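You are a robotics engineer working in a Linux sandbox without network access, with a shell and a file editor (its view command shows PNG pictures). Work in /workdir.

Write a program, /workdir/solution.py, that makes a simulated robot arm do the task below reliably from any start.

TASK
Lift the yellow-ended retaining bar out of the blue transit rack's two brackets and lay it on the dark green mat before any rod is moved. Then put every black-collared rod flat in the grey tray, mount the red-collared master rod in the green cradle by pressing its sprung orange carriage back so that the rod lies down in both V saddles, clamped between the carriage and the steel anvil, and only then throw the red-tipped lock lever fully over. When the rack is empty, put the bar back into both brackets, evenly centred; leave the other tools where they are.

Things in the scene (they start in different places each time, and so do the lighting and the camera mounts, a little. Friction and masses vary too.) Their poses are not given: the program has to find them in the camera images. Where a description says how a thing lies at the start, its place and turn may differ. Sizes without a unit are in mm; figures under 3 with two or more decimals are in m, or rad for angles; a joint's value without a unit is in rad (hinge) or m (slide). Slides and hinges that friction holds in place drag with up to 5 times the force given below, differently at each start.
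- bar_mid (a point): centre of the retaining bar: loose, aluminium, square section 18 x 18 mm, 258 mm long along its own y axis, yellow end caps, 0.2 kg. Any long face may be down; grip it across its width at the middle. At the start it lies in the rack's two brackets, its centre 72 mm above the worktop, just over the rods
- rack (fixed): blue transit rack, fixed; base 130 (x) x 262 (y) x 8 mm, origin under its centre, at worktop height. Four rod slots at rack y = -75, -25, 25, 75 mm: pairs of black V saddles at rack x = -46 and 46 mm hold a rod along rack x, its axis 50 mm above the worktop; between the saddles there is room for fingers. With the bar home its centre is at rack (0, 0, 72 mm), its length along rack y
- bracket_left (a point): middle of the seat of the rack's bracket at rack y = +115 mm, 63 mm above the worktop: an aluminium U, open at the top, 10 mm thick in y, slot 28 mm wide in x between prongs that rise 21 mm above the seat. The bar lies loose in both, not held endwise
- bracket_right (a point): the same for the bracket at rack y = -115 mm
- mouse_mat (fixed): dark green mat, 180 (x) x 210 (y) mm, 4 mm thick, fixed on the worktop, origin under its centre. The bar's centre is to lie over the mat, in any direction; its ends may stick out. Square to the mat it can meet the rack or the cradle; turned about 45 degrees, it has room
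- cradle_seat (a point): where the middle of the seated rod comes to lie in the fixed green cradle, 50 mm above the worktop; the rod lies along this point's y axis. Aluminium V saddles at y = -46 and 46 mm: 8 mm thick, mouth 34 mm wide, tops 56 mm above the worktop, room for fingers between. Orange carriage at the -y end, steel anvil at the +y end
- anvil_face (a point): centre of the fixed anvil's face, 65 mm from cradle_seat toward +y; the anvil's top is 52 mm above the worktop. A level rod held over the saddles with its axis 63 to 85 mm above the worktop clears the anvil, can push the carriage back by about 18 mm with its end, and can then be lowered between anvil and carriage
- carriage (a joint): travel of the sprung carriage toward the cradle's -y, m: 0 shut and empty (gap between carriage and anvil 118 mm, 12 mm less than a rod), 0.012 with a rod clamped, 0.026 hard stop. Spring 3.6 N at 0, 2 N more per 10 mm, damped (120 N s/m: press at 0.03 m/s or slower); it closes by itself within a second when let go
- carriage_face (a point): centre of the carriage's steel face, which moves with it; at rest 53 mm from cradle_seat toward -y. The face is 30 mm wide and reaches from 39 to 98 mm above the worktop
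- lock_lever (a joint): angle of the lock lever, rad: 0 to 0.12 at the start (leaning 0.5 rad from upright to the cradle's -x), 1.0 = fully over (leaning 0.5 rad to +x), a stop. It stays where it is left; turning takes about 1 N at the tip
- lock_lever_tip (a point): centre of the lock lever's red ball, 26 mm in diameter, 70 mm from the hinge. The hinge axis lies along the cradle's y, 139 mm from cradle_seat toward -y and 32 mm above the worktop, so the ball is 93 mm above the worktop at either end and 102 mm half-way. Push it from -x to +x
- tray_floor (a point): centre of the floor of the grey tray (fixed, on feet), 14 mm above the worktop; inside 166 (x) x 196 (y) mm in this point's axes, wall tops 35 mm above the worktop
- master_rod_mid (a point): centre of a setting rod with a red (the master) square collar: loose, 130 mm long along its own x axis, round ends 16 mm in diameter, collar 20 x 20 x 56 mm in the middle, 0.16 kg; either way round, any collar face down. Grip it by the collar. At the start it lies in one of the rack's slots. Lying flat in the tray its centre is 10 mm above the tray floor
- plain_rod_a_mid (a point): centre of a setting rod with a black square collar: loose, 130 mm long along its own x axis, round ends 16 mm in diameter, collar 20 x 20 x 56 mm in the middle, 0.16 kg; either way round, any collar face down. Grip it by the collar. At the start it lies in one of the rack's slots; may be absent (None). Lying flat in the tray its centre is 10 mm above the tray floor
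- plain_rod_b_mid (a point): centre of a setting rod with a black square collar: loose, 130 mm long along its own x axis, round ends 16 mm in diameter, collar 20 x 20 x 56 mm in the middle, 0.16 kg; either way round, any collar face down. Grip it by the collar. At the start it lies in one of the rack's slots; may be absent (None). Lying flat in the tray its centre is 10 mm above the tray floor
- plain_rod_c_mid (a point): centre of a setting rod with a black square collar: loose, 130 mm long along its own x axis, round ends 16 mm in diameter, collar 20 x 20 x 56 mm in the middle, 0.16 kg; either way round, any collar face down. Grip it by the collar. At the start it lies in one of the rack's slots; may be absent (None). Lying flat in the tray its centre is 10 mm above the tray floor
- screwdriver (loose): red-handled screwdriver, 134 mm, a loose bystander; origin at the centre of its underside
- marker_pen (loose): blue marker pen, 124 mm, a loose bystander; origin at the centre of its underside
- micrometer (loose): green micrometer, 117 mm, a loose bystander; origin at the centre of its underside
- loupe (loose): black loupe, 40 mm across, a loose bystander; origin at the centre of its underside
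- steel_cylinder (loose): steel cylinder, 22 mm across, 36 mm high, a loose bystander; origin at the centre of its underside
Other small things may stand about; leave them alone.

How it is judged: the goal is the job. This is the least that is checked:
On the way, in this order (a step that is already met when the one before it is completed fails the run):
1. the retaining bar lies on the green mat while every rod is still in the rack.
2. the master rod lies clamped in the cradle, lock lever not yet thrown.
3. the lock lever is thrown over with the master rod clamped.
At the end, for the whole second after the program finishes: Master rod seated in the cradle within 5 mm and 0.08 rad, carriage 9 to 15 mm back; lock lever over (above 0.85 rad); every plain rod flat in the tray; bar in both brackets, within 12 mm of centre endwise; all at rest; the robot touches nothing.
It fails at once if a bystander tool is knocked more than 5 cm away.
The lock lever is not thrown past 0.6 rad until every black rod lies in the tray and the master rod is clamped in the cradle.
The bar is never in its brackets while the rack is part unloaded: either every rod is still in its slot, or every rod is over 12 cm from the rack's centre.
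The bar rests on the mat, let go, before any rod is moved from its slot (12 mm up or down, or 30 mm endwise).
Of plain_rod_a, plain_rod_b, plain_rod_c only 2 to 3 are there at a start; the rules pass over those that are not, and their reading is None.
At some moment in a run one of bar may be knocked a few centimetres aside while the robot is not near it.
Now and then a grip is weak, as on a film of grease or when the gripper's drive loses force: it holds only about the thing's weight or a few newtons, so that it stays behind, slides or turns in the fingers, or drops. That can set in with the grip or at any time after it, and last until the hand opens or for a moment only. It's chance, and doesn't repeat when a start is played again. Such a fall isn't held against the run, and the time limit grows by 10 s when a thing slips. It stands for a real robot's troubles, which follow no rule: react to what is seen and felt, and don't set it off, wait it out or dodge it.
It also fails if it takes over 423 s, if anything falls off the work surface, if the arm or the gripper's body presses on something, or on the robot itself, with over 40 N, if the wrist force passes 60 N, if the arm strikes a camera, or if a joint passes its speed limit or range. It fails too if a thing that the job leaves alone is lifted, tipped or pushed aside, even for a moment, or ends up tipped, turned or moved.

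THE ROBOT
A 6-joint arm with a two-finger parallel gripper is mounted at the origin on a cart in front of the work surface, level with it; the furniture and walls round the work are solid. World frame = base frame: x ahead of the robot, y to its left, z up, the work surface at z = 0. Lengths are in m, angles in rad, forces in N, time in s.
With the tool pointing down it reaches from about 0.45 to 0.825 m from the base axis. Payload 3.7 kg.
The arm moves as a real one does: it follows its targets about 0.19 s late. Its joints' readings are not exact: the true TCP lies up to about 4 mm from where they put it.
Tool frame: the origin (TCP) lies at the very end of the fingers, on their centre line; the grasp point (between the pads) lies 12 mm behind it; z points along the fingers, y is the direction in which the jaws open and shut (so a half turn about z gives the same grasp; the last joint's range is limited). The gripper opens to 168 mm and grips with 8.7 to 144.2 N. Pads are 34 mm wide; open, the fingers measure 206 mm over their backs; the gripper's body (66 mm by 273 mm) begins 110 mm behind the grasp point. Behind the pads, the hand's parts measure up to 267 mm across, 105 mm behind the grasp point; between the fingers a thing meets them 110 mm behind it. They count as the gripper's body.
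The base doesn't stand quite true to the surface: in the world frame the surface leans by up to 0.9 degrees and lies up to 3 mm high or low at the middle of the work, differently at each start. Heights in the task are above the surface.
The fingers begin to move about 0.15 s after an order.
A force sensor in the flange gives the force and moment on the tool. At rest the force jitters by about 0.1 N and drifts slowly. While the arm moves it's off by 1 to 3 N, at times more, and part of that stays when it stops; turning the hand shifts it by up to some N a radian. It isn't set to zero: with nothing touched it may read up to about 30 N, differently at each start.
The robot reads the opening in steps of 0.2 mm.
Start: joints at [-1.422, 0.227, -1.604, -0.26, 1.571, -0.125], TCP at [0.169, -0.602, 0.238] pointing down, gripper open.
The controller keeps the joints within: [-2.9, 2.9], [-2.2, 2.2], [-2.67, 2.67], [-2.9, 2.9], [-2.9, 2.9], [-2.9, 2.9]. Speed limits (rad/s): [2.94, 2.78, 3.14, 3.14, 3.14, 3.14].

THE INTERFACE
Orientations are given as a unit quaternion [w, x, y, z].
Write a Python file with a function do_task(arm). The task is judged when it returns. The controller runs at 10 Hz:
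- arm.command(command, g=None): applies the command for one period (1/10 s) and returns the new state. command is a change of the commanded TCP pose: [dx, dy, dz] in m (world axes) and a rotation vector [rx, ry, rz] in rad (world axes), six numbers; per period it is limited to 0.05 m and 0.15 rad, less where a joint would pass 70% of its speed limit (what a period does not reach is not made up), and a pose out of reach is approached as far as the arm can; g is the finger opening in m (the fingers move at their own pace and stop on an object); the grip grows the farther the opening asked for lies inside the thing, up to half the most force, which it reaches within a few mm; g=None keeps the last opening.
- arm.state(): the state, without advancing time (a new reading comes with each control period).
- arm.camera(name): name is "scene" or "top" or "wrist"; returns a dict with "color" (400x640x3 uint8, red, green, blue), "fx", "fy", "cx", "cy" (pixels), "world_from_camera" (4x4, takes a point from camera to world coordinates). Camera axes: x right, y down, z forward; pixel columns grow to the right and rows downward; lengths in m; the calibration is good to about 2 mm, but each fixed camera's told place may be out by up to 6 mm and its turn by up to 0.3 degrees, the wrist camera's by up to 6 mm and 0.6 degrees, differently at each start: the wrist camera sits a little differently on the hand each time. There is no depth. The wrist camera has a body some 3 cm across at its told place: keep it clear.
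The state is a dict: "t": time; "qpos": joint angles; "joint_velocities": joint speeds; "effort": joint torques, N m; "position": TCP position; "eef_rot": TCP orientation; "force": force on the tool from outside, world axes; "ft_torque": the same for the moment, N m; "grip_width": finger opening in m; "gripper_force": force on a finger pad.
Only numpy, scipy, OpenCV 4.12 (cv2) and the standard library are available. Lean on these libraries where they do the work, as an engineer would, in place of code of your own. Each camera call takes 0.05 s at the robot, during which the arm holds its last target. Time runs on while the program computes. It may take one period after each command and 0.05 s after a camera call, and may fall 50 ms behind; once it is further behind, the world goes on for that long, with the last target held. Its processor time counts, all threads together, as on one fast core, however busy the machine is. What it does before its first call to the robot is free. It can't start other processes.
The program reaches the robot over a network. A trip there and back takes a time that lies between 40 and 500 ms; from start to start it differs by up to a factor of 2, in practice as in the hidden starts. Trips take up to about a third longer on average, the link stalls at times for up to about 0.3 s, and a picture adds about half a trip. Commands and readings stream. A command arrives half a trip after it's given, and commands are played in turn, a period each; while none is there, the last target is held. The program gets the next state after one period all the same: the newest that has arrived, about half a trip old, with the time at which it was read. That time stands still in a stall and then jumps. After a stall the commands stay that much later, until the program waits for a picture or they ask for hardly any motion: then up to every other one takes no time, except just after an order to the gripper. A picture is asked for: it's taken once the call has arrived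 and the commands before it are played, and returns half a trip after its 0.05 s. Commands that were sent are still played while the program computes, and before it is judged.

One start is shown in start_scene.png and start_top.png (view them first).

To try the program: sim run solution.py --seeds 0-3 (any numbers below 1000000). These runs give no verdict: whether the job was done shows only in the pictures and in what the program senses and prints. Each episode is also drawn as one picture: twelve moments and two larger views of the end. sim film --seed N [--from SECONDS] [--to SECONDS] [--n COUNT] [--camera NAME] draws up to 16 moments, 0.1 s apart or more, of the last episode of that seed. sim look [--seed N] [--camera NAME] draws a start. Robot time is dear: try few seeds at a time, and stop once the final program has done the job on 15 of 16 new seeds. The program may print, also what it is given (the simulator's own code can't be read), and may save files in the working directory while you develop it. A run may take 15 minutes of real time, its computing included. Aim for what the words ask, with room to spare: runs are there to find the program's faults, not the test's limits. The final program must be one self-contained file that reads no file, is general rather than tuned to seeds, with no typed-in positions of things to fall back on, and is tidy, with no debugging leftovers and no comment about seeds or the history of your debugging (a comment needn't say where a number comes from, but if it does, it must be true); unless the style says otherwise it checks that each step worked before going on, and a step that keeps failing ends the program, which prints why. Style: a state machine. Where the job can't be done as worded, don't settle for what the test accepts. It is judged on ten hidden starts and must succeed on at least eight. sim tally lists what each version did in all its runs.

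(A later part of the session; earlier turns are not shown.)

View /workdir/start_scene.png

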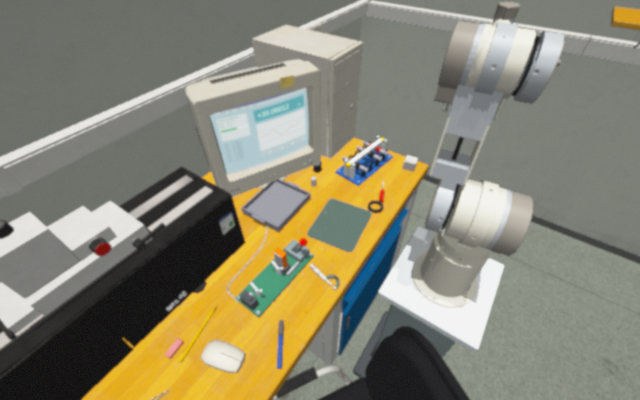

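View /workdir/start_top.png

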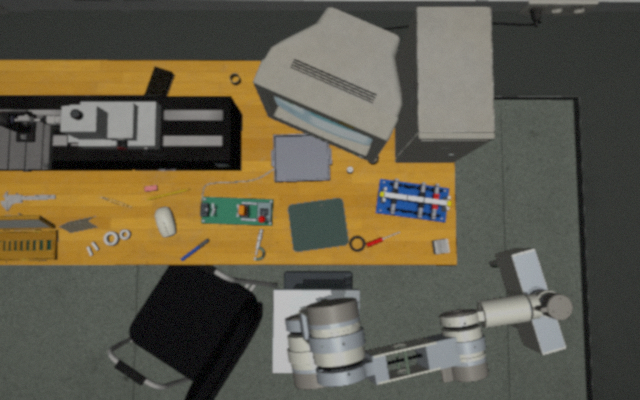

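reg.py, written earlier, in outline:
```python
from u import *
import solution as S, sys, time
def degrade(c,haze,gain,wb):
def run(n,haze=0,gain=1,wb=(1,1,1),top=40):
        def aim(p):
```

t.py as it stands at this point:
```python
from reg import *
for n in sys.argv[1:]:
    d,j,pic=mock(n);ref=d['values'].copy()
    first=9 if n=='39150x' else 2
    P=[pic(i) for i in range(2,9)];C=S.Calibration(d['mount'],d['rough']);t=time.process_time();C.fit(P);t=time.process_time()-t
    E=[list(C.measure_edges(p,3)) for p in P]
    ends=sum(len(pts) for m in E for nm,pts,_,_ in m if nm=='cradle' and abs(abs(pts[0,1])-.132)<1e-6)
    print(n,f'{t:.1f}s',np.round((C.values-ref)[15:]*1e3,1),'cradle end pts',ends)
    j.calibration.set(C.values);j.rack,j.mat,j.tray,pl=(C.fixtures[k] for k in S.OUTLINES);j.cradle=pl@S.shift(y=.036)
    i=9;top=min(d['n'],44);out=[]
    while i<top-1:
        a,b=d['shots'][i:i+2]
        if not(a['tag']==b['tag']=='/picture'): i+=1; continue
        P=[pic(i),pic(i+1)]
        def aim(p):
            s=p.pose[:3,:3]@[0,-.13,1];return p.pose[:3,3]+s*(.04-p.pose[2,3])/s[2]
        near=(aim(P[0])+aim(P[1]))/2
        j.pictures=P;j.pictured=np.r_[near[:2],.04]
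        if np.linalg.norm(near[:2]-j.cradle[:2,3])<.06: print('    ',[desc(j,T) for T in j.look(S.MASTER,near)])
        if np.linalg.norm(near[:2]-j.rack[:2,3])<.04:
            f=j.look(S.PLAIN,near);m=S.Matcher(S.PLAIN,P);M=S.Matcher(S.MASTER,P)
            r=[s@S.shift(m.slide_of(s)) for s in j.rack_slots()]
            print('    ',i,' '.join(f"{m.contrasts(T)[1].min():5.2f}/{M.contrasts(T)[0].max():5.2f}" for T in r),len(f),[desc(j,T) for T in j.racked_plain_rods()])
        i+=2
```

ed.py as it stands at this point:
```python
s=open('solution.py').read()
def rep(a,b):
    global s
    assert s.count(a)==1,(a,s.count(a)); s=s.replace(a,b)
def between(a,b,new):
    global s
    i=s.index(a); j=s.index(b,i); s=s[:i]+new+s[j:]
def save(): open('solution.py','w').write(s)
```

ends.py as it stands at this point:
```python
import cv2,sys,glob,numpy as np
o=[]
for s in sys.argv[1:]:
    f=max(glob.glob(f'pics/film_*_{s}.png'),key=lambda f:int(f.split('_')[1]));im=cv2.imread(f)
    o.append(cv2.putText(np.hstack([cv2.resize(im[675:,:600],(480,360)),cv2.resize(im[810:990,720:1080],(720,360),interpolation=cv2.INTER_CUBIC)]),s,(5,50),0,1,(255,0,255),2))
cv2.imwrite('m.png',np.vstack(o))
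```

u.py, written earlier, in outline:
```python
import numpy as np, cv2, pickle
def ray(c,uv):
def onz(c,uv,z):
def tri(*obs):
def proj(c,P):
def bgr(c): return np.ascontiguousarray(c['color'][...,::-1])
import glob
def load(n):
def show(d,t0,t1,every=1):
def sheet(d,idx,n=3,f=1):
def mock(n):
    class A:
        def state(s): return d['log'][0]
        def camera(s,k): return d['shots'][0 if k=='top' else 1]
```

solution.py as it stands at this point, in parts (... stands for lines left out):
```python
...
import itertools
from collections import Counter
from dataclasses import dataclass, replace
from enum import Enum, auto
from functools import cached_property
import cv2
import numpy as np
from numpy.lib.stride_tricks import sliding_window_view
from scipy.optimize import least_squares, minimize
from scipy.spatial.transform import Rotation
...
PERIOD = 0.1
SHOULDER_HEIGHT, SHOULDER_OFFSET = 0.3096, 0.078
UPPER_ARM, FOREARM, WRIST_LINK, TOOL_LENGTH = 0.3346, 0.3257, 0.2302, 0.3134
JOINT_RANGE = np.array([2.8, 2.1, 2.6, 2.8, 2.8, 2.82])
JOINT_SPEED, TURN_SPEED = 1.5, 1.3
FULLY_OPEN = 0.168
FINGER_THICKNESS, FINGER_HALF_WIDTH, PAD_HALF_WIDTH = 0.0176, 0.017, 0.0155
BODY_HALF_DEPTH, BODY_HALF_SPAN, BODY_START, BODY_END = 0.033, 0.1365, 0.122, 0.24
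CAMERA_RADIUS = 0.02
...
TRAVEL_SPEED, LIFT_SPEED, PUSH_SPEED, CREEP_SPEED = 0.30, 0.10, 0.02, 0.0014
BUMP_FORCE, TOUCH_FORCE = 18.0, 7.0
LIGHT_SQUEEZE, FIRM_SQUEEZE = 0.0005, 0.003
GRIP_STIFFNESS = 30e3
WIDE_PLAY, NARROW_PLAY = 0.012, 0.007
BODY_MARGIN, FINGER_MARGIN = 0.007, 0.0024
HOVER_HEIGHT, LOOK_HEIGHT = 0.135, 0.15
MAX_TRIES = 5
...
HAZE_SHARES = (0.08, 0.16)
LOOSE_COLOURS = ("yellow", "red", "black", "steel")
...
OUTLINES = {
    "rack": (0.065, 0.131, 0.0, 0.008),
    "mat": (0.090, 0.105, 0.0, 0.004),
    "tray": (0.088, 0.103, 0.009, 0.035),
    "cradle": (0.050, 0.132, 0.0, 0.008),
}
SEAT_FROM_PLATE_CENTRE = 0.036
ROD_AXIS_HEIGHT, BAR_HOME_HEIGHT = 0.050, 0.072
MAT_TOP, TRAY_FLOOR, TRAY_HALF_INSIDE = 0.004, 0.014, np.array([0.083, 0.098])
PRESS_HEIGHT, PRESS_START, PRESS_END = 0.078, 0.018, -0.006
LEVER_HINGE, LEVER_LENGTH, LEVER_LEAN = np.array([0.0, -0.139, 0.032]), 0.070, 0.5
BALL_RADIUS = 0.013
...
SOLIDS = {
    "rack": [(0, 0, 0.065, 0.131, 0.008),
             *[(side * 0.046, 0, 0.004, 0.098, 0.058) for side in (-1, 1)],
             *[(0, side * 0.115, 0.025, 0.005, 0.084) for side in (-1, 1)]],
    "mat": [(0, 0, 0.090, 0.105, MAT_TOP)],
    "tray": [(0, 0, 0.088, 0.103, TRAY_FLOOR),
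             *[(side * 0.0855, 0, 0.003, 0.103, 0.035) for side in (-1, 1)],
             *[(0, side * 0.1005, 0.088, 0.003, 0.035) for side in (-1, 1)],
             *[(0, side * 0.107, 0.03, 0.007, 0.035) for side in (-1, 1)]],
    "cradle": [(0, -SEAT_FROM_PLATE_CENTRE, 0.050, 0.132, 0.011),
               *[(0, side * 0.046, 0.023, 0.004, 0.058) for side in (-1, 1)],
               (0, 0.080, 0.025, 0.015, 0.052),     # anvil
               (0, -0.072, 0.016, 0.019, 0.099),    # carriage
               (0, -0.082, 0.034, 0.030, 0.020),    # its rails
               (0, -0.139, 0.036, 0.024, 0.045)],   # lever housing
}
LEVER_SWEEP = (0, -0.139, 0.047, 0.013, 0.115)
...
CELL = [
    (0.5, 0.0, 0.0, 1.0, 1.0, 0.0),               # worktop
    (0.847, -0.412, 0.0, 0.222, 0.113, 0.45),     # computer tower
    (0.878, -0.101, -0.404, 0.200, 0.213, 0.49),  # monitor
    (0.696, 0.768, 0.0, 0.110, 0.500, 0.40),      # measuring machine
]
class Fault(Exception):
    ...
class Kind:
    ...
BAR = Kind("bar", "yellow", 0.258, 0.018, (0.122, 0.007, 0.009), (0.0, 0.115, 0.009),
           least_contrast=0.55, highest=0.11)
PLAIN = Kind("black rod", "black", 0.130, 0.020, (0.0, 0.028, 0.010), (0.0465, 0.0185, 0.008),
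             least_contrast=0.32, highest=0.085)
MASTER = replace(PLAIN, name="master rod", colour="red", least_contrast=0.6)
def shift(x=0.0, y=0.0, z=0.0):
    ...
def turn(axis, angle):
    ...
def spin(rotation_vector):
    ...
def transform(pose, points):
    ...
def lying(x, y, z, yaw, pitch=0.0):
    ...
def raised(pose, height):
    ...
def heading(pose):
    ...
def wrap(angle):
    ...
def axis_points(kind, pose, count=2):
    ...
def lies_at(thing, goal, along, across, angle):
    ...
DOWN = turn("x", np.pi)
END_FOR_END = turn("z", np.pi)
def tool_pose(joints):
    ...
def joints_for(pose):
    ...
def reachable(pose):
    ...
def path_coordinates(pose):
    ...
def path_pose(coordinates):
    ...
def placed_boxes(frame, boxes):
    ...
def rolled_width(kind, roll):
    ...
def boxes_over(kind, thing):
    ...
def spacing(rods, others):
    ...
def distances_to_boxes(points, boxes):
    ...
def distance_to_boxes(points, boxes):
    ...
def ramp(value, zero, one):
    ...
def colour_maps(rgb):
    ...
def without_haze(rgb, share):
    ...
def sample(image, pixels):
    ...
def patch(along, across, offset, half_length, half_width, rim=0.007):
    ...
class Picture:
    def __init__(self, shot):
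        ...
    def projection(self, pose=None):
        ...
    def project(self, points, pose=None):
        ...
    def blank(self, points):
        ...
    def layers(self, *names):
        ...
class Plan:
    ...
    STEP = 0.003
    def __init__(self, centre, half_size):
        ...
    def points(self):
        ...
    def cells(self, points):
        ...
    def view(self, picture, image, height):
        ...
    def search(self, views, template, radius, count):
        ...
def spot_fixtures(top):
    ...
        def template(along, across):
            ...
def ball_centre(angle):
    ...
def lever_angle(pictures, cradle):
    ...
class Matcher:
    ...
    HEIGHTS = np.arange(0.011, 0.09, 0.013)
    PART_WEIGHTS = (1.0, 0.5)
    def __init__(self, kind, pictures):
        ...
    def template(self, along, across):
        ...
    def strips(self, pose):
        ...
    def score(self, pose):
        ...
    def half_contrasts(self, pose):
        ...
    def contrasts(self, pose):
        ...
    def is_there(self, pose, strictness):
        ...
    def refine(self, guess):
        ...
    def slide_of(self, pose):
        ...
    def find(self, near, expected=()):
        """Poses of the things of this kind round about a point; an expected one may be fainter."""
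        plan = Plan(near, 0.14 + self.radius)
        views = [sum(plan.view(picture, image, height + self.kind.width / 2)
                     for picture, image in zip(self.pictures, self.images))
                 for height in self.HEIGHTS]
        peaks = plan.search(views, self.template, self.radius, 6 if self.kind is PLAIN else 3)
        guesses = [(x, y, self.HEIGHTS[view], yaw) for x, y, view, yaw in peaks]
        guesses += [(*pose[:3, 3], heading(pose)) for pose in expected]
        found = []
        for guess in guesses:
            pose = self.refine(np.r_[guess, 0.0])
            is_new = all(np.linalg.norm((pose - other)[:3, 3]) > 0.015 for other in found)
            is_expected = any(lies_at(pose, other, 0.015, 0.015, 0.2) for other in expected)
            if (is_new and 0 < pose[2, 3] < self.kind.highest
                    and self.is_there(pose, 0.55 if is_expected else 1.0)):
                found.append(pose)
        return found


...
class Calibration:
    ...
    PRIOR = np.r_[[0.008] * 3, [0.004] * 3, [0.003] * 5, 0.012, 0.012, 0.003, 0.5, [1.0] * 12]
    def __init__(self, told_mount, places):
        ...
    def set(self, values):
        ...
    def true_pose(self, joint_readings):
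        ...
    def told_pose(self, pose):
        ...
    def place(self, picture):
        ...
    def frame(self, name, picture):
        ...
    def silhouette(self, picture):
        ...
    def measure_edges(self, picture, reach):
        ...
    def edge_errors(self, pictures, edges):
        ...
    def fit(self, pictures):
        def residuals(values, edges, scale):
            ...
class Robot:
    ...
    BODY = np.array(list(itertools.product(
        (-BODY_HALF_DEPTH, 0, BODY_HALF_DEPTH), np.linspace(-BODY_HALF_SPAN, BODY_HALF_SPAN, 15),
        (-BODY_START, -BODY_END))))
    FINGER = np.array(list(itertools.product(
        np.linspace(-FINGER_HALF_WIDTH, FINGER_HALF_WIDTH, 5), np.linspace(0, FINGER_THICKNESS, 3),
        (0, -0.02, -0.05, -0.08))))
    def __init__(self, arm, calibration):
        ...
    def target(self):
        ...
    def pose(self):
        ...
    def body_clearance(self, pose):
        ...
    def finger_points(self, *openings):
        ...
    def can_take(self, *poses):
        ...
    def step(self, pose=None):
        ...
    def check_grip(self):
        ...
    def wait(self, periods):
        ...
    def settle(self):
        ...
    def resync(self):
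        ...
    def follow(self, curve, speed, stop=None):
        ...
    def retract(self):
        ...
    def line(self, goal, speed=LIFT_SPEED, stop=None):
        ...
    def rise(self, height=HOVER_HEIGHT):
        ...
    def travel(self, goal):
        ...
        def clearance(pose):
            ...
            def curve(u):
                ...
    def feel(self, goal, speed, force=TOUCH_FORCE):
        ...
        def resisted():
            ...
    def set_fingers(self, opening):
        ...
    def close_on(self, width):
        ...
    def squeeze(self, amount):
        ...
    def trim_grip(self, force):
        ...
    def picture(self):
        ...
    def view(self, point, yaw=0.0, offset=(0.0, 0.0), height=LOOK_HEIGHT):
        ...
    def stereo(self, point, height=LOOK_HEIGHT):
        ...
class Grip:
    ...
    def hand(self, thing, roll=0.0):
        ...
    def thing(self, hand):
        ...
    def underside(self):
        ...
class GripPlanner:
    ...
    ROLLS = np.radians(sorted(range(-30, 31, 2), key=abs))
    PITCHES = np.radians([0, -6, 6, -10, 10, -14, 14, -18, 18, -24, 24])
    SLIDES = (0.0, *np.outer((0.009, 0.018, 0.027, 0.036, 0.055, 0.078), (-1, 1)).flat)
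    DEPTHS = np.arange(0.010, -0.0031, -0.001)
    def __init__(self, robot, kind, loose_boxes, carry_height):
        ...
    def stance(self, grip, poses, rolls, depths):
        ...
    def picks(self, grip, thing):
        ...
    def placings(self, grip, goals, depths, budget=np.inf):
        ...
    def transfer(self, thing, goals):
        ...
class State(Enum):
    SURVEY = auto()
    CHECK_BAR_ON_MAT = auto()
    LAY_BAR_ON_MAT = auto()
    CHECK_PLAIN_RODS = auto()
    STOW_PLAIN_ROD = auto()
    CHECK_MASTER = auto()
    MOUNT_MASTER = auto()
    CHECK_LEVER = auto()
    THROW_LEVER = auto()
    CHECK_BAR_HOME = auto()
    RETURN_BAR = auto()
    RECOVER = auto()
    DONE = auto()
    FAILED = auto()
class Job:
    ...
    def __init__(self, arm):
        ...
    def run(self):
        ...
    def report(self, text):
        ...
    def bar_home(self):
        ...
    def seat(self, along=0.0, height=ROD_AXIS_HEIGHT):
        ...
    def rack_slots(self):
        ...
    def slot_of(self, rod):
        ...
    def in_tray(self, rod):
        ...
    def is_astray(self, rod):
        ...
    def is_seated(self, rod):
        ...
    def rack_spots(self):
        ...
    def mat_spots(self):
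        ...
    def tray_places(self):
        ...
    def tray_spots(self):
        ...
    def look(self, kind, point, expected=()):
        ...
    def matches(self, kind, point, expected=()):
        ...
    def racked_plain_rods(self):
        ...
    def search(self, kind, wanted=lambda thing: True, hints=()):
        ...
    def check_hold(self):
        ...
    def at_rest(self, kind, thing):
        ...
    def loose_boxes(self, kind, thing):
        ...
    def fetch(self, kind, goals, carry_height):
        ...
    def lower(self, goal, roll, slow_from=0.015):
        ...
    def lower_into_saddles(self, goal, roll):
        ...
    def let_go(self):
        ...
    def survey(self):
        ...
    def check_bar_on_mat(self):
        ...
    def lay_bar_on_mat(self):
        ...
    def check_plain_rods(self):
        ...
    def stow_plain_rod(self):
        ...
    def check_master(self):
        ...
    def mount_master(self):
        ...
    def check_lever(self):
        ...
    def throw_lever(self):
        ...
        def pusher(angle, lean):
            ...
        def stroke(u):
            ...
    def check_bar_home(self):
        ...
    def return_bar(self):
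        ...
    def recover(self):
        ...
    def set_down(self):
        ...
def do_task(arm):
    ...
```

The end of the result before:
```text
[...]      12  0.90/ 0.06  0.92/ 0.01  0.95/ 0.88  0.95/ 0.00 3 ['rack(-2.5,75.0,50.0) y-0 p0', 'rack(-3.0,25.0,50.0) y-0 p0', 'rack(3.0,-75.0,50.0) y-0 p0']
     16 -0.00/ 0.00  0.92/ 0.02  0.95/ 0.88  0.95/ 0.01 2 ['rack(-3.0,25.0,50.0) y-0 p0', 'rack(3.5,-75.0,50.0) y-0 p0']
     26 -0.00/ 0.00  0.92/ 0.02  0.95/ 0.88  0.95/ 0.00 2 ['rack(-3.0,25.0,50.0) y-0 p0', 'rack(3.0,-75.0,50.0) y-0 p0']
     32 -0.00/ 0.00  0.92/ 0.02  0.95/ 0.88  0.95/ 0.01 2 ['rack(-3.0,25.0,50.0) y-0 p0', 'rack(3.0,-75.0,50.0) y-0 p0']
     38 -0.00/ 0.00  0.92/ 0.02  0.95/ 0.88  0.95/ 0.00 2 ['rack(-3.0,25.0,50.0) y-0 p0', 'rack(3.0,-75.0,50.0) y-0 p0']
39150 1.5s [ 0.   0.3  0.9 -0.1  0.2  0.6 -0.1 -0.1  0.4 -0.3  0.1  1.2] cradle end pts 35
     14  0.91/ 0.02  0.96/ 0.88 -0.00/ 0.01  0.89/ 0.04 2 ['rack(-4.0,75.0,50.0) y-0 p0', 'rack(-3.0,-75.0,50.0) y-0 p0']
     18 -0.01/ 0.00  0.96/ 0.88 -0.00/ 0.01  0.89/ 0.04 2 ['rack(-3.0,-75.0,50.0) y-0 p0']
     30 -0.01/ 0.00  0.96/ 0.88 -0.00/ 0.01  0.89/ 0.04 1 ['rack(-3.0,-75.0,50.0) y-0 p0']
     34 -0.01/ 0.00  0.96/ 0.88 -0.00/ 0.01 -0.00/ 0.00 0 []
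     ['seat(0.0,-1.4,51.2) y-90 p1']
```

```bash
cd /workdir; cat > t.py <<'E'
from reg import *
for n in sys.argv[1:]:
    d,j,pic=mock(n);i=9;top=min(d['n'],36)
    while i<top-1:
        a,b=d['shots'][i:i+2]
        if not(a['tag']==b['tag']=='/picture'): i+=1; continue
        P=[pic(i),pic(i+1)]
        def aim(p):
            s=p.pose[:3,:3]@[0,-.13,1];return p.pose[:3,3]+s*(.04-p.pose[2,3])/s[2]
        near=(aim(P[0])+aim(P[1]))/2
        j.pictures=P;j.pictured=np.r_[near[:2],.04]
        if np.linalg.norm(near[:2]-j.tray[:2,3])<.07:
            ex=[j.tray@S.shift(x,y,.024) for x in(-.008,.008) for y in np.linspace(-.06,.06,7)]
            r=j.look(S.PLAIN,near,ex);print(n,i,len(j.look(S.PLAIN,near)),[(desc(j,T),bool(j.in_tray(T))) for T in r])
        i+=2
E
export OMP_NUM_THREADS=1; python t.py 21dbf 68b4e bf4da >o_1.txt & python t.py 42de6 c20a0 bd525 >o_2.txt & python t.py 68e9d 552d9 8a112 >o_3.txt & python t.py 406cb 39150 >o_4.txt; wait; cat o_[1-4].txt | cut -c1-200
```

```text
21dbf 14 1 [('tray(-8.1,58.8,29.1) y1 p-2', True)]
21dbf 18 2 [('tray(-8.1,4.6,26.2) y0 p-1', True), ('tray(-8.1,58.7,29.2) y1 p-2', True)]
68b4e 13 1 [('tray(-8.7,53.6,28.4) y1 p-5', True)]
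68b4e 17 2 [('tray(-9.1,2.2,28.4) y-0 p-5', True), ('tray(-8.7,53.5,28.5) y1 p-5', True)]
bf4da 14 1 [('tray(-7.6,55.3,25.6) y1 p-4', True)]
bf4da 18 2 [('tray(-7.6,55.3,25.2) y1 p-4', True), ('tray(-16.2,-59.7,30.6) y-3 p-5', True)]
42de6 14 1 [('tray(-8.5,59.3,29.0) y1 p-4', True)]
42de6 18 2 [('tray(-8.4,9.7,28.7) y-0 p-3', True), ('tray(-8.5,59.3,28.9) y1 p-4', True)]
42de6 22 3 [('tray(-8.4,9.7,28.3) y-0 p-3', True), ('tray(-8.4,59.3,28.7) y1 p-3', True), ('tray(-7.7,-35.0,27.4) y-0 p-1', True)]
c20a0 14 1 [('tray(8.4,-58.4,27.4) y0 p2', True)]
c20a0 18 2 [('tray(-8.4,-9.1,26.9) y0 p-1', True), ('tray(8.4,-58.5,27.0) y0 p1', True)]
bd525 14 1 [('tray(-7.8,59.2,26.9) y1 p-1', True)]
bd525 18 2 [('tray(-8.0,0.0,26.0) y-1 p1', True), ('tray(-7.9,59.1,27.4) y1 p-1', True)]
68e9d 14 1 [('tray(9.3,60.1,26.4) y-0 p5', True)]
68e9d 18 2 [('tray(9.2,60.1,26.4) y-0 p4', True), ('tray(8.8,15.4,29.0) y-0 p4', True)]
68e9d 22 3 [('tray(9.2,60.0,26.6) y-0 p4', True), ('tray(8.8,15.4,29.0) y-0 p4', True), ('tray(-9.0,-43.2,30.7) y-1 p-3', True)]
552d9 14 1 [('tray(-8.5,58.7,30.1) y-0 p-4', True)]
552d9 18 2 [('tray(-8.3,9.6,28.1) y-1 p-4', True), ('tray(-8.5,58.7,30.5) y-0 p-4', True)]
8a112 17 1 [('tray(-8.1,38.5,33.0) y1 p-5', True), ('tray(7.7,38.7,30.7) y-2 p7', True)]
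8a112 21 1 [('tray(-7.9,39.9,28.8) y0 p-3', True)]
8a112 23 1 [('tray(-8.1,38.4,32.5) y1 p-5', True), ('tray(4.6,39.7,21.2) y-2 p1', True)]
8a112 27 2 [('tray(-8.1,38.4,32.8) y0 p-5', True), ('tray(-8.6,-29.8,29.7) y-1 p-5', True), ('tray(4.6,39.7,20.9) y-2 p2', True)]
406cb 14 1 [('tray(-73.7,-120.5,10.5) y-2 p-2', False)]
406cb 18 0 []
406cb 20 0 []
406cb 22 1 [('tray(-73.6,-120.4,10.8) y-2 p-2', False)]
406cb 24 1 [('tray(-73.7,-120.6,10.4) y-2 p-1', False)]
406cb 30 1 [('tray(-73.7,-120.5,10.6) y-2 p-1', False)]
39150 16 0 []
39150 20 0 []
39150 22 0 []
39150 24 0 []
39150 28 1 [('tray(-8.9,59.7,28.0) y-0 p-4', True)]
39150 32 2 [('tray(-9.3,0.3,27.9) y-0 p-4', True), ('tray(-8.9,59.7,28.5) y0 p-4', True)]
```

```bash
cd /workdir; python - <<'E'
from ed import *
rep("is_new = all(np.linalg.norm((pose - other)[:3, 3]) > 0.015 for other in found)","is_new = not any(lies_at(pose, other, 0.04, 0.015, np.pi / 2) for other in found)")
save()
E
sim run solution.py --seeds 106,109,110,111 2>&1 | tee val_c.txt | grep -v "  CHECK_"; python ends.py 106 109 110 111; sim tally | tail -1
```

View /workdir/m.png

```text
seed 106: ran (254.19 s, 14.28 s of it while the program computed)
  peaks (forces smoothed over 0.04 s; joint_speed as a share of its limit): {'wrist_N': 25.39, 'joint_speed': 0.45}
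  printed:
       2.9 s  SURVEY
      28.8 s  LAY_BAR_ON_MAT
      68.2 s  STOW_PLAIN_ROD
     103.1 s  STOW_PLAIN_ROD
     138.8 s  MOUNT_MASTER
     190.5 s  THROW_LEVER
     219.2 s  RETURN_BAR
     251.1 s  DONE
seed 109: ran (274.24 s, 17.47 s of it while the program computed)
  peaks (forces smoothed over 0.04 s; joint_speed as a share of its limit): {'wrist_N': 25.57, 'joint_speed': 0.45}
  printed:
       2.6 s  SURVEY
      26.5 s  LAY_BAR_ON_MAT
      63.3 s  STOW_PLAIN_ROD
      97.0 s  STOW_PLAIN_ROD
     130.9 s  STOW_PLAIN_ROD
     165.4 s  MOUNT_MASTER
     214.2 s  THROW_LEVER
     240.5 s  RETURN_BAR
     271.4 s  DONE
seed 110: ran (328.02 s, 19.14 s of it while the program computed)
  peaks (forces smoothed over 0.04 s; joint_speed as a share of its limit): {'wrist_N': 32.21, 'joint_speed': 0.44}
  printed:
       3.0 s  SURVEY
      32.1 s  LAY_BAR_ON_MAT
      71.3 s  STOW_PLAIN_ROD
     108.6 s  STOW_PLAIN_ROD
     144.8 s  STOW_PLAIN_ROD
     181.8 s  MOUNT_MASTER
     234.2 s  THROW_LEVER
     263.4 s  RETURN_BAR
     295.4 s  RETURN_BAR
     324.9 s  DONE
seed 111: ran (264.16 s, 17.2 s of it while the program computed)
  peaks (forces smoothed over 0.04 s; joint_speed as a share of its limit): {'wrist_N': 24.83, 'joint_speed': 0.43}
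  printed:
       2.5 s  SURVEY
      26.1 s  LAY_BAR_ON_MAT
      55.7 s  LAY_BAR_ON_MAT
      89.6 s  STOW_PLAIN_ROD
     122.9 s  STOW_PLAIN_ROD
     156.4 s  MOUNT_MASTER
     205.8 s  THROW_LEVER
     231.7 s  RETURN_BAR
     261.4 s  DONE
seed 106 drawn, picture: /workdir/pics/film_39_106.png
seed 109 drawn, picture: /workdir/pics/film_39_109.png
seed 110 drawn, picture: /workdir/pics/film_39_110.png
seed 111 drawn, picture: /workdir/pics/film_39_111.png
4 run
version 17, solution.py as it stands: 4 runs, on seeds 106,109-111; peak wrist force 32 N, highest fall 0 mm, largest shift of a thing to be left alone 0 mm
```

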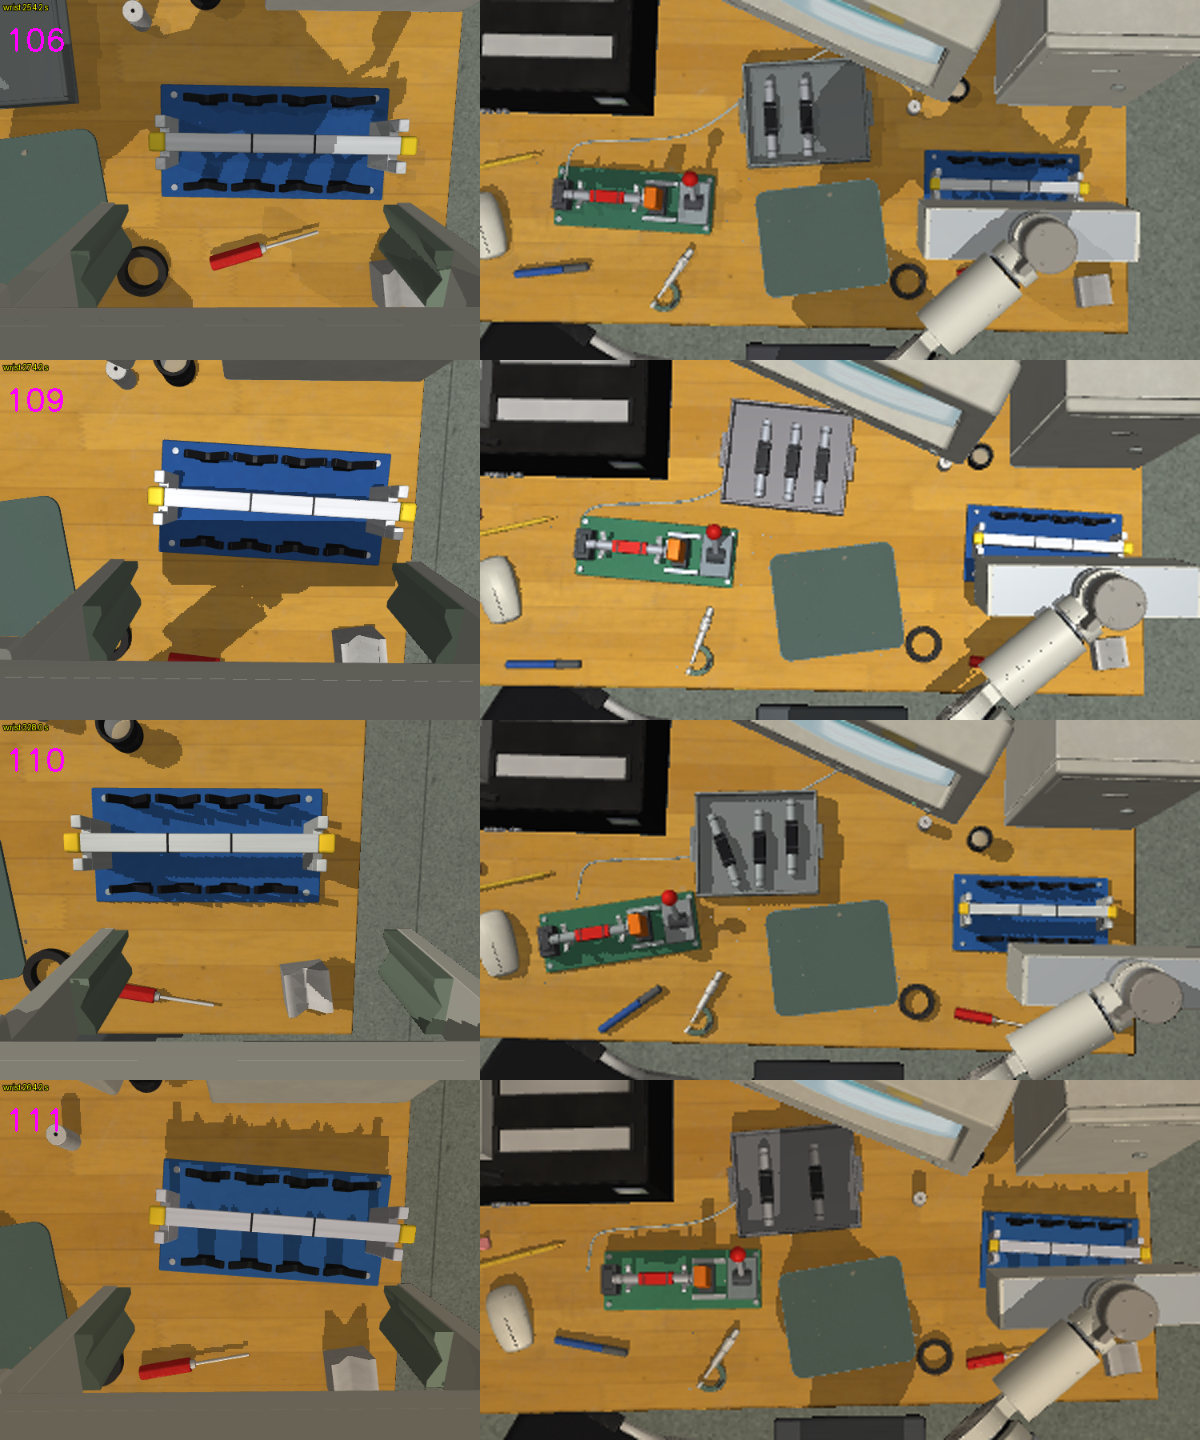

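```bash
cd /workdir; sim film --seed 110 --from 278 --to 296 --n 12 --camera wrist;  sim film --seed 111 --from 46 --to 57 --n 8 --camera top; sim run solution.py --seeds 112-118 2>&1 | tee val_d.txt | grep -v "  CHECK_"; python ends.py 112 113 114 115 116 117 118; sim tally | tail -1
```

```text
picture: /workdir/pics/part_4_110.png
picture: /workdir/pics/part_5_111.png
seed 112: ran (275.17 s, 18.73 s of it while the program computed)
  peaks (forces smoothed over 0.04 s; joint_speed as a share of its limit): {'wrist_N': 35.81, 'joint_speed': 0.45}
  printed:
       2.7 s  SURVEY
      28.4 s  LAY_BAR_ON_MAT
      41.7 s  the bar slipped out of the fingers
      41.7 s  RECOVER
      48.4 s  LAY_BAR_ON_MAT
      90.4 s  STOW_PLAIN_ROD
     125.1 s  STOW_PLAIN_ROD
     160.9 s  MOUNT_MASTER
     210.9 s  THROW_LEVER
     227.7 s  the hand ran into something
     227.7 s  RECOVER
     241.6 s  RETURN_BAR
     272.1 s  DONE
seed 113: ran (293.12 s, 17.3 s of it while the program computed)
  peaks (forces smoothed over 0.04 s; joint_speed as a share of its limit): {'wrist_N': 24.71, 'joint_speed': 0.46}
  printed:
       3.1 s  SURVEY
      29.8 s  LAY_BAR_ON_MAT
      69.0 s  STOW_PLAIN_ROD
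     105.7 s  STOW_PLAIN_ROD
     141.4 s  STOW_PLAIN_ROD
     177.3 s  MOUNT_MASTER
     228.9 s  THROW_LEVER
     257.1 s  RETURN_BAR
     290.0 s  DONE
seed 114: ran (250.38 s, 15.92 s of it while the program computed)
  peaks (forces smoothed over 0.04 s; joint_speed as a share of its limit): {'wrist_N': 38.02, 'joint_speed': 0.44}
  printed:
       3.1 s  SURVEY
      29.1 s  LAY_BAR_ON_MAT
      66.6 s  STOW_PLAIN_ROD
     101.9 s  STOW_PLAIN_ROD
     137.6 s  MOUNT_MASTER
     187.6 s  THROW_LEVER
     215.6 s  RETURN_BAR
     247.4 s  DONE
seed 115: ran (244.62 s, 15.54 s of it while the program computed)
  peaks (forces smoothed over 0.04 s; joint_speed as a share of its limit): {'wrist_N': 23.76, 'joint_speed': 0.43}
  printed:
       2.9 s  SURVEY
      27.6 s  LAY_BAR_ON_MAT
      64.6 s  STOW_PLAIN_ROD
     100.1 s  STOW_PLAIN_ROD
     134.4 s  MOUNT_MASTER
     184.7 s  THROW_LEVER
     211.7 s  RETURN_BAR
     241.7 s  DONE
seed 116: ran (287.38 s, 17.51 s of it while the program computed)
  peaks (forces smoothed over 0.04 s; joint_speed as a share of its limit): {'wrist_N': 21.48, 'joint_speed': 0.44}
  printed:
       2.8 s  SURVEY
      27.9 s  LAY_BAR_ON_MAT
      70.3 s  STOW_PLAIN_ROD
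     104.9 s  STOW_PLAIN_ROD
     140.6 s  STOW_PLAIN_ROD
     175.1 s  MOUNT_MASTER
     226.4 s  THROW_LEVER
     253.9 s  RETURN_BAR
     284.4 s  DONE
seed 117: ran (246.03 s, 16.0 s of it while the program computed)
  peaks (forces smoothed over 0.04 s; joint_speed as a share of its limit): {'wrist_N': 30.15, 'joint_speed': 0.43}
  printed:
       2.8 s  SURVEY
      29.7 s  LAY_BAR_ON_MAT
      67.1 s  STOW_PLAIN_ROD
     101.3 s  STOW_PLAIN_ROD
     136.4 s  MOUNT_MASTER
     186.1 s  THROW_LEVER
     213.3 s  RETURN_BAR
     243.1 s  DONE
seed 118: ran (252.25 s, 15.61 s of it while the program computed)
  peaks (forces smoothed over 0.04 s; joint_speed as a share of its limit): {'wrist_N': 23.87, 'joint_speed': 0.44}
  printed:
       2.5 s  SURVEY
      27.9 s  LAY_BAR_ON_MAT
      64.7 s  STOW_PLAIN_ROD
     102.5 s  STOW_PLAIN_ROD
     138.2 s  MOUNT_MASTER
     190.1 s  THROW_LEVER
     218.1 s  RETURN_BAR
     249.3 s  DONE
seed 112 drawn, picture: /workdir/pics/film_46_112.png
seed 113 drawn, picture: /workdir/pics/film_46_113.png
seed 114 drawn, picture: /workdir/pics/film_46_114.png
seed 115 drawn, picture: /workdir/pics/film_46_115.png
seed 116 drawn, picture: /workdir/pics/film_46_116.png
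seed 117 drawn, picture: /workdir/pics/film_46_117.png
seed 118 drawn, picture: /workdir/pics/film_46_118.png
7 run
version 17, solution.py as it stands: 11 runs, on seeds 106,109-118; peak wrist force 38 N, highest fall 0 mm, largest shift of a thing to be left alone 0 mm
```

View /workdir/m.png

View /workdir/pics/part_4_110.png

View /workdir/pics/part_5_111.png

```bash
cd /workdir; sim film --seed 112 --from 220 --to 229 --n 12 --camera wrist
```

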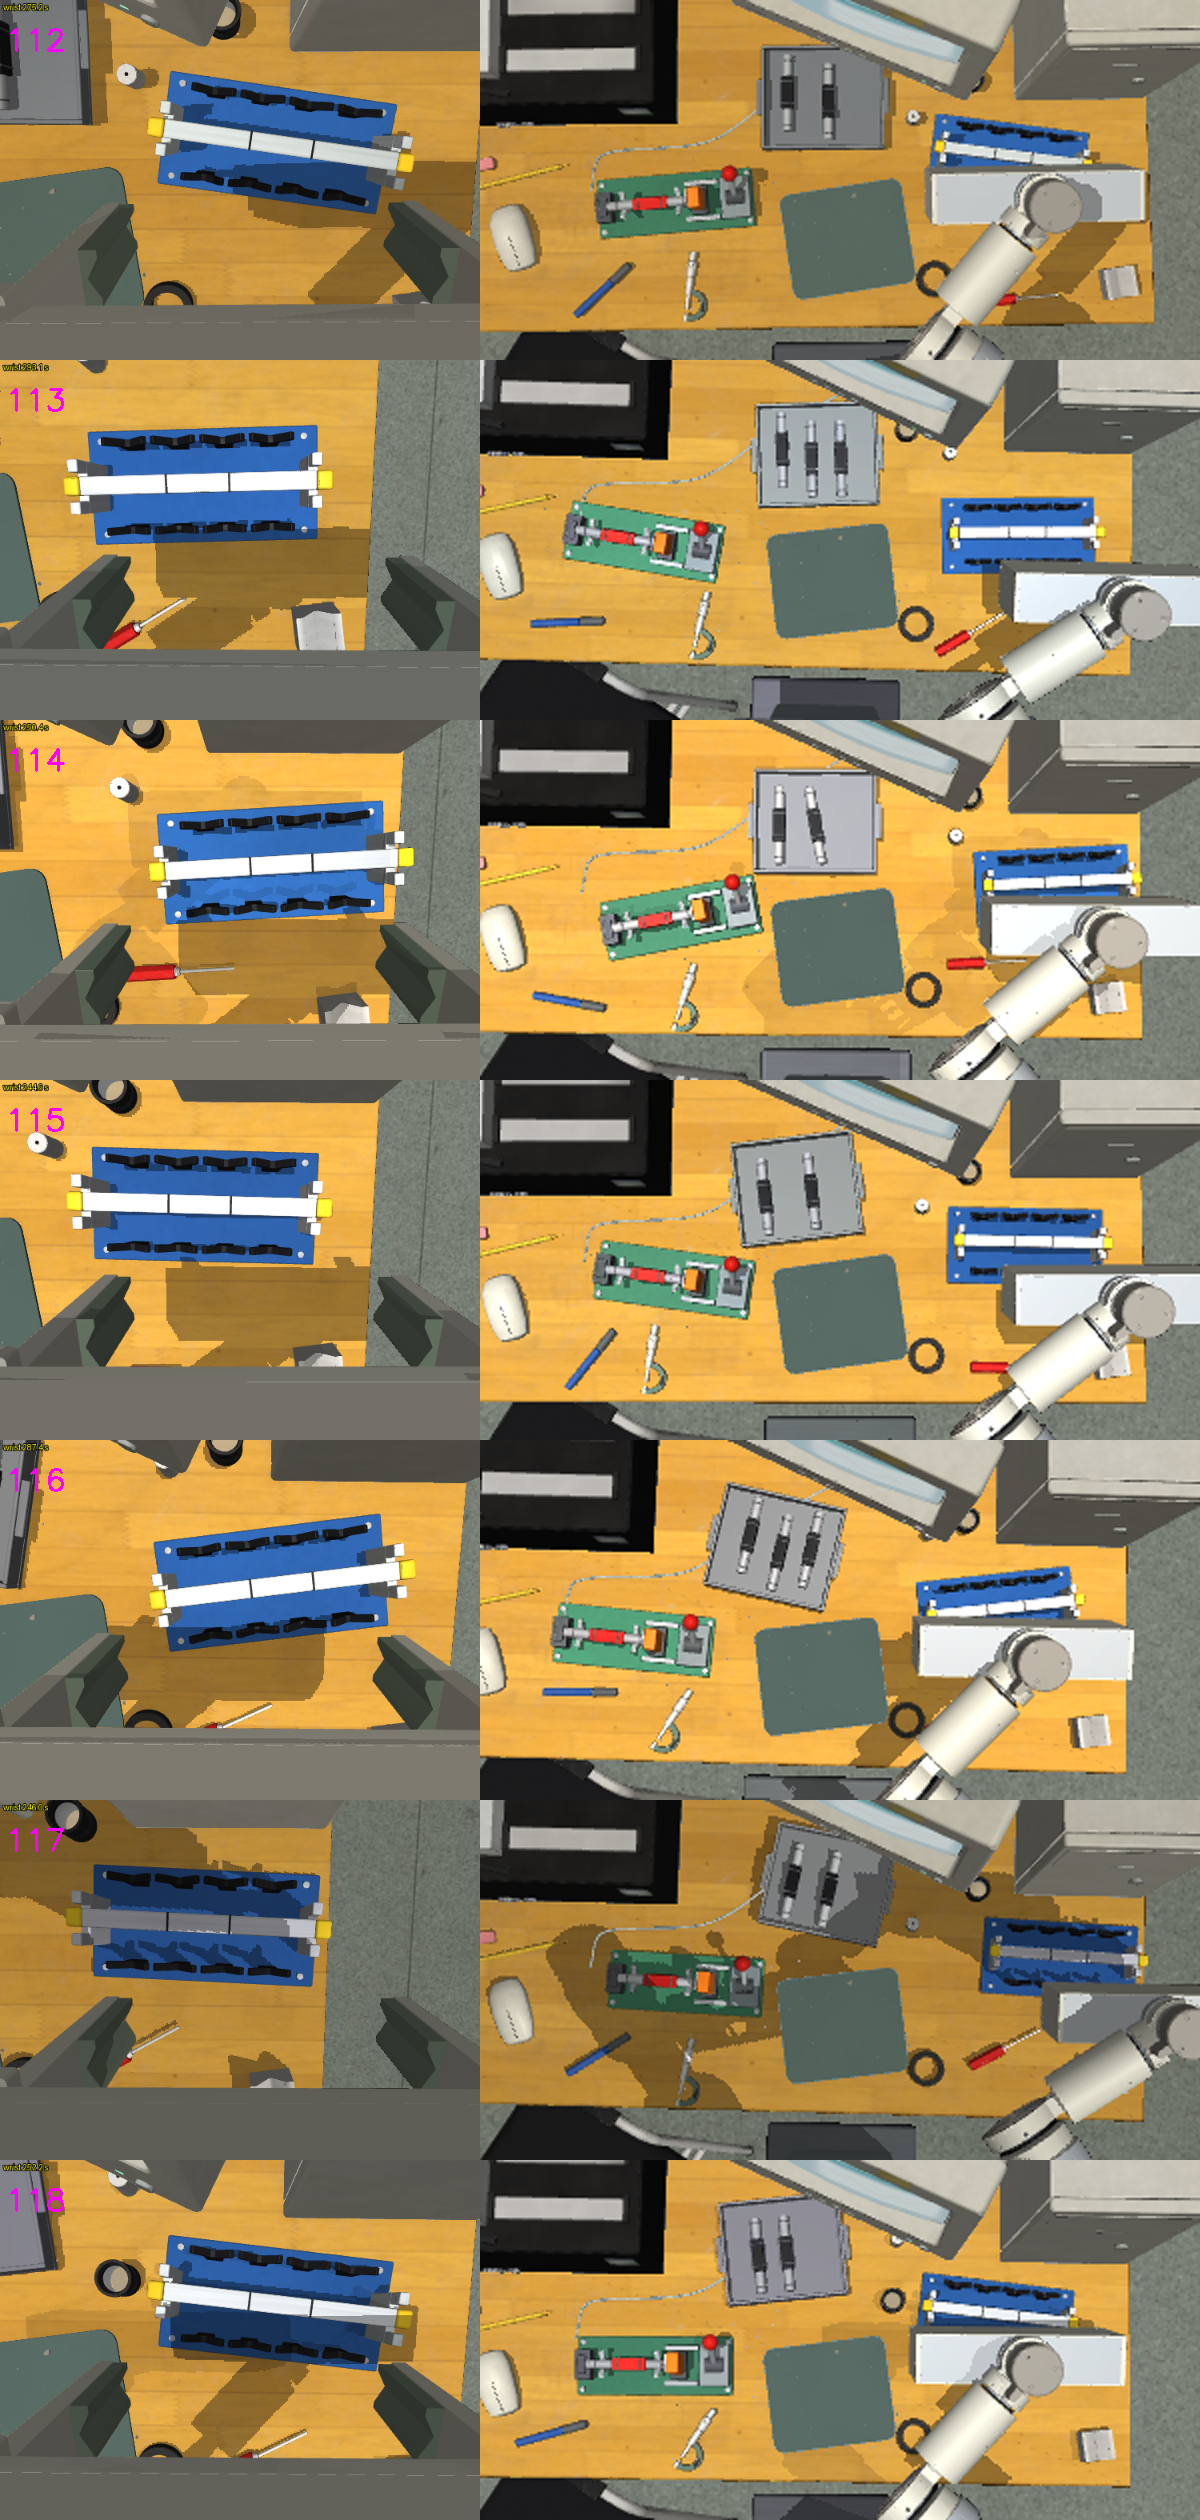

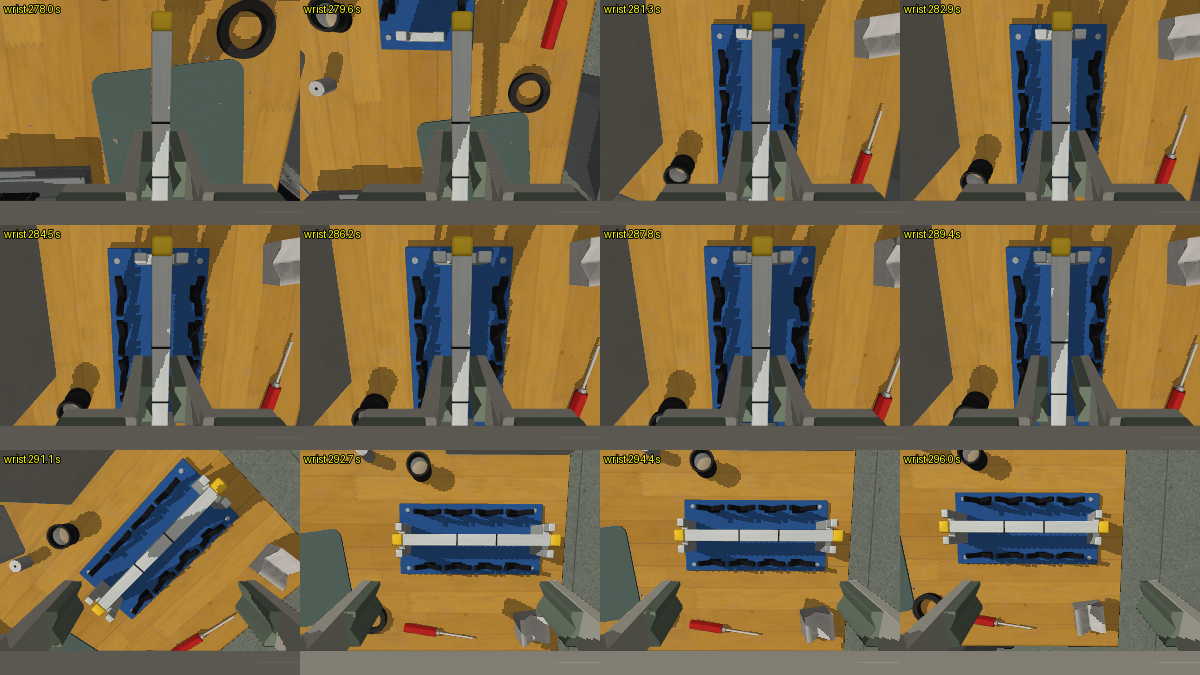

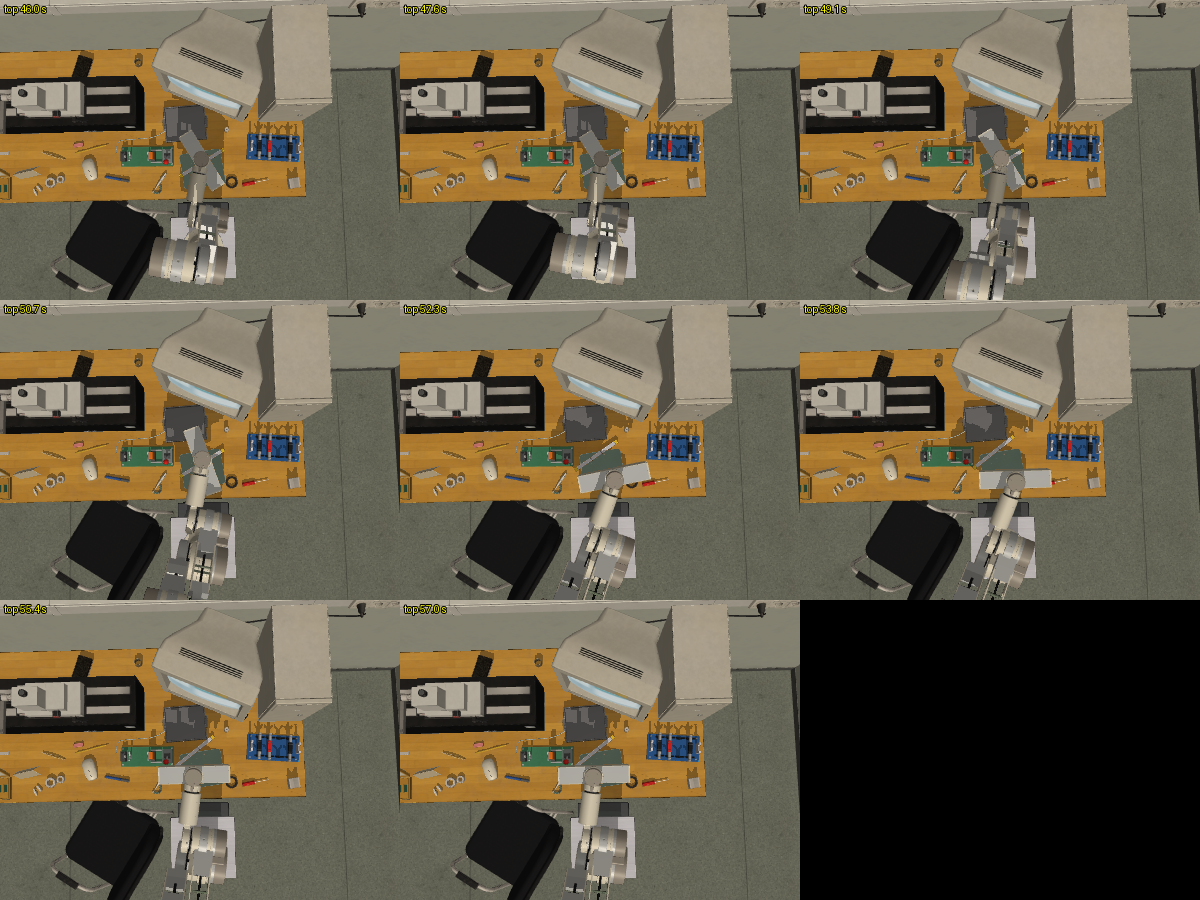

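```text
picture: /workdir/pics/part_6_112.png
```

View /workdir/pics/part_6_112.png

```bash
cd /workdir; cat > t.py <<'E'
from u import *
for n in ('68e9d','552d9','c20a0','42de6','39150','bf4da'):
    d=load(n);L=[l for l in d['log'] if l['tag'].startswith('/throw_lever')]
    k=[i for i,l in enumerate(L) if l['tag']=='/throw_lever/settle'][0];f0=np.mean([l['force'] for l in L[k-10:k]],0)
    k2=[i for i,l in enumerate(L) if l['tag']=='/throw_lever/line'][0]
    print(n,' '.join(f"{np.linalg.norm(l['force']-f0):.0f}" for l in L[k:k2+8]))
E
python t.py
```

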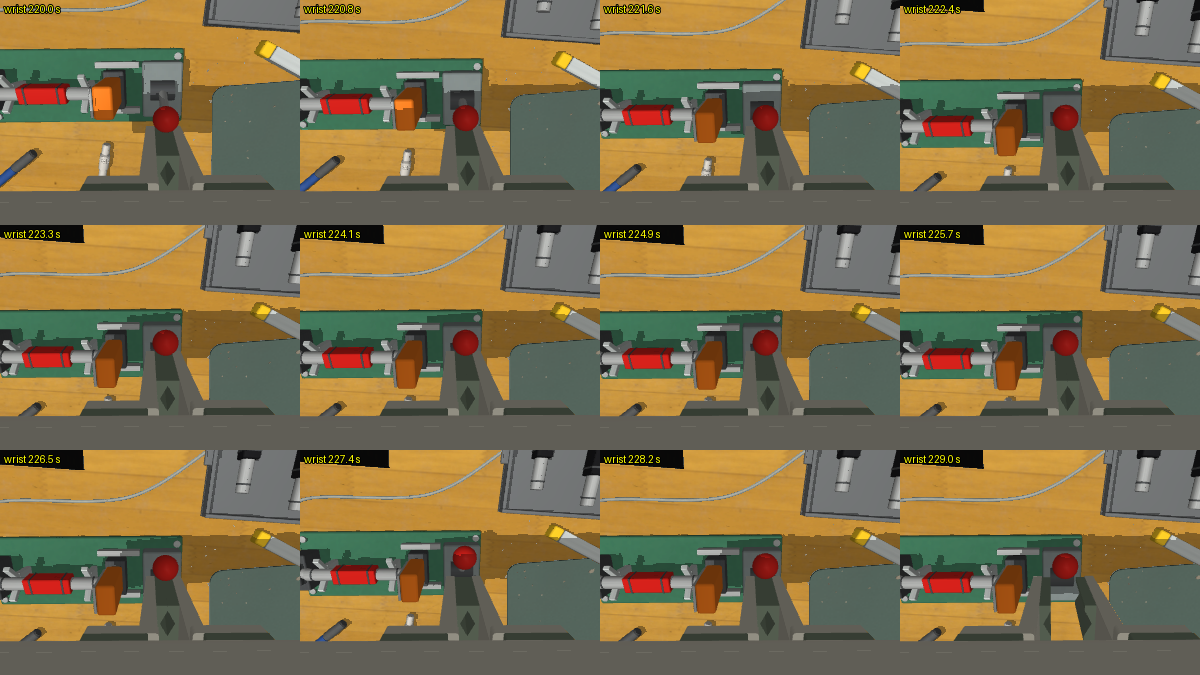

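```text
68e9d 0 0 1 1 1 1 1 2 2 2 2 3 3 4 4 5 6 7 8 7 7 8 8 8 8 8 9 9 9 8 8 8 9 11 12 13 13 13 12 12 12 11 12 4 5 5 6
552d9 1 1 1 1 1 1 1 2 2 2 2 3 4 4 5 5 7 8 7 7 7 7 7 7 7 8 7 7 7 7 9 11 13 13 14 14 13 14 13 13 13 8 5 4 4
c20a0 1 1 0 1 1 2 2 2 3 3 3 3 4 4 4 5 6 7 7 8 8 9 9 8 9 9 9 9 9 10 10 9 9 10 10 10 8 8 8 8 8 6 6 5 6 6
42de6 1 1 0 2 1 1 2 2 2 3 3 3 3 3 3 4 5 4 5 5 6 7 7 8 9 9 9 9 9 9 10 10 10 10 10 11 10 10 10 10 10 10 10 10 10 10 10 10 10 10 7 5 5
39150 1 1 0 1 2 1 1 1 1 2 2 2 3 2 3 4 4 4 4 5 4 4 4 4 5 5 4 5 5 4 5 5 5 6 7 7 10 11 13 14 14 13 14 13 13 13 13 13 3 2
bf4da 1 1 1 1 1 1 2 2 3 3 3 3 4 4 4 5 5 6 7 7 7 8 8 8 8 8 8 9 9 9 9 10 10 10 9 9 9 9 11 11 12 12 12 11 11 11 11 4 5 5 5
```

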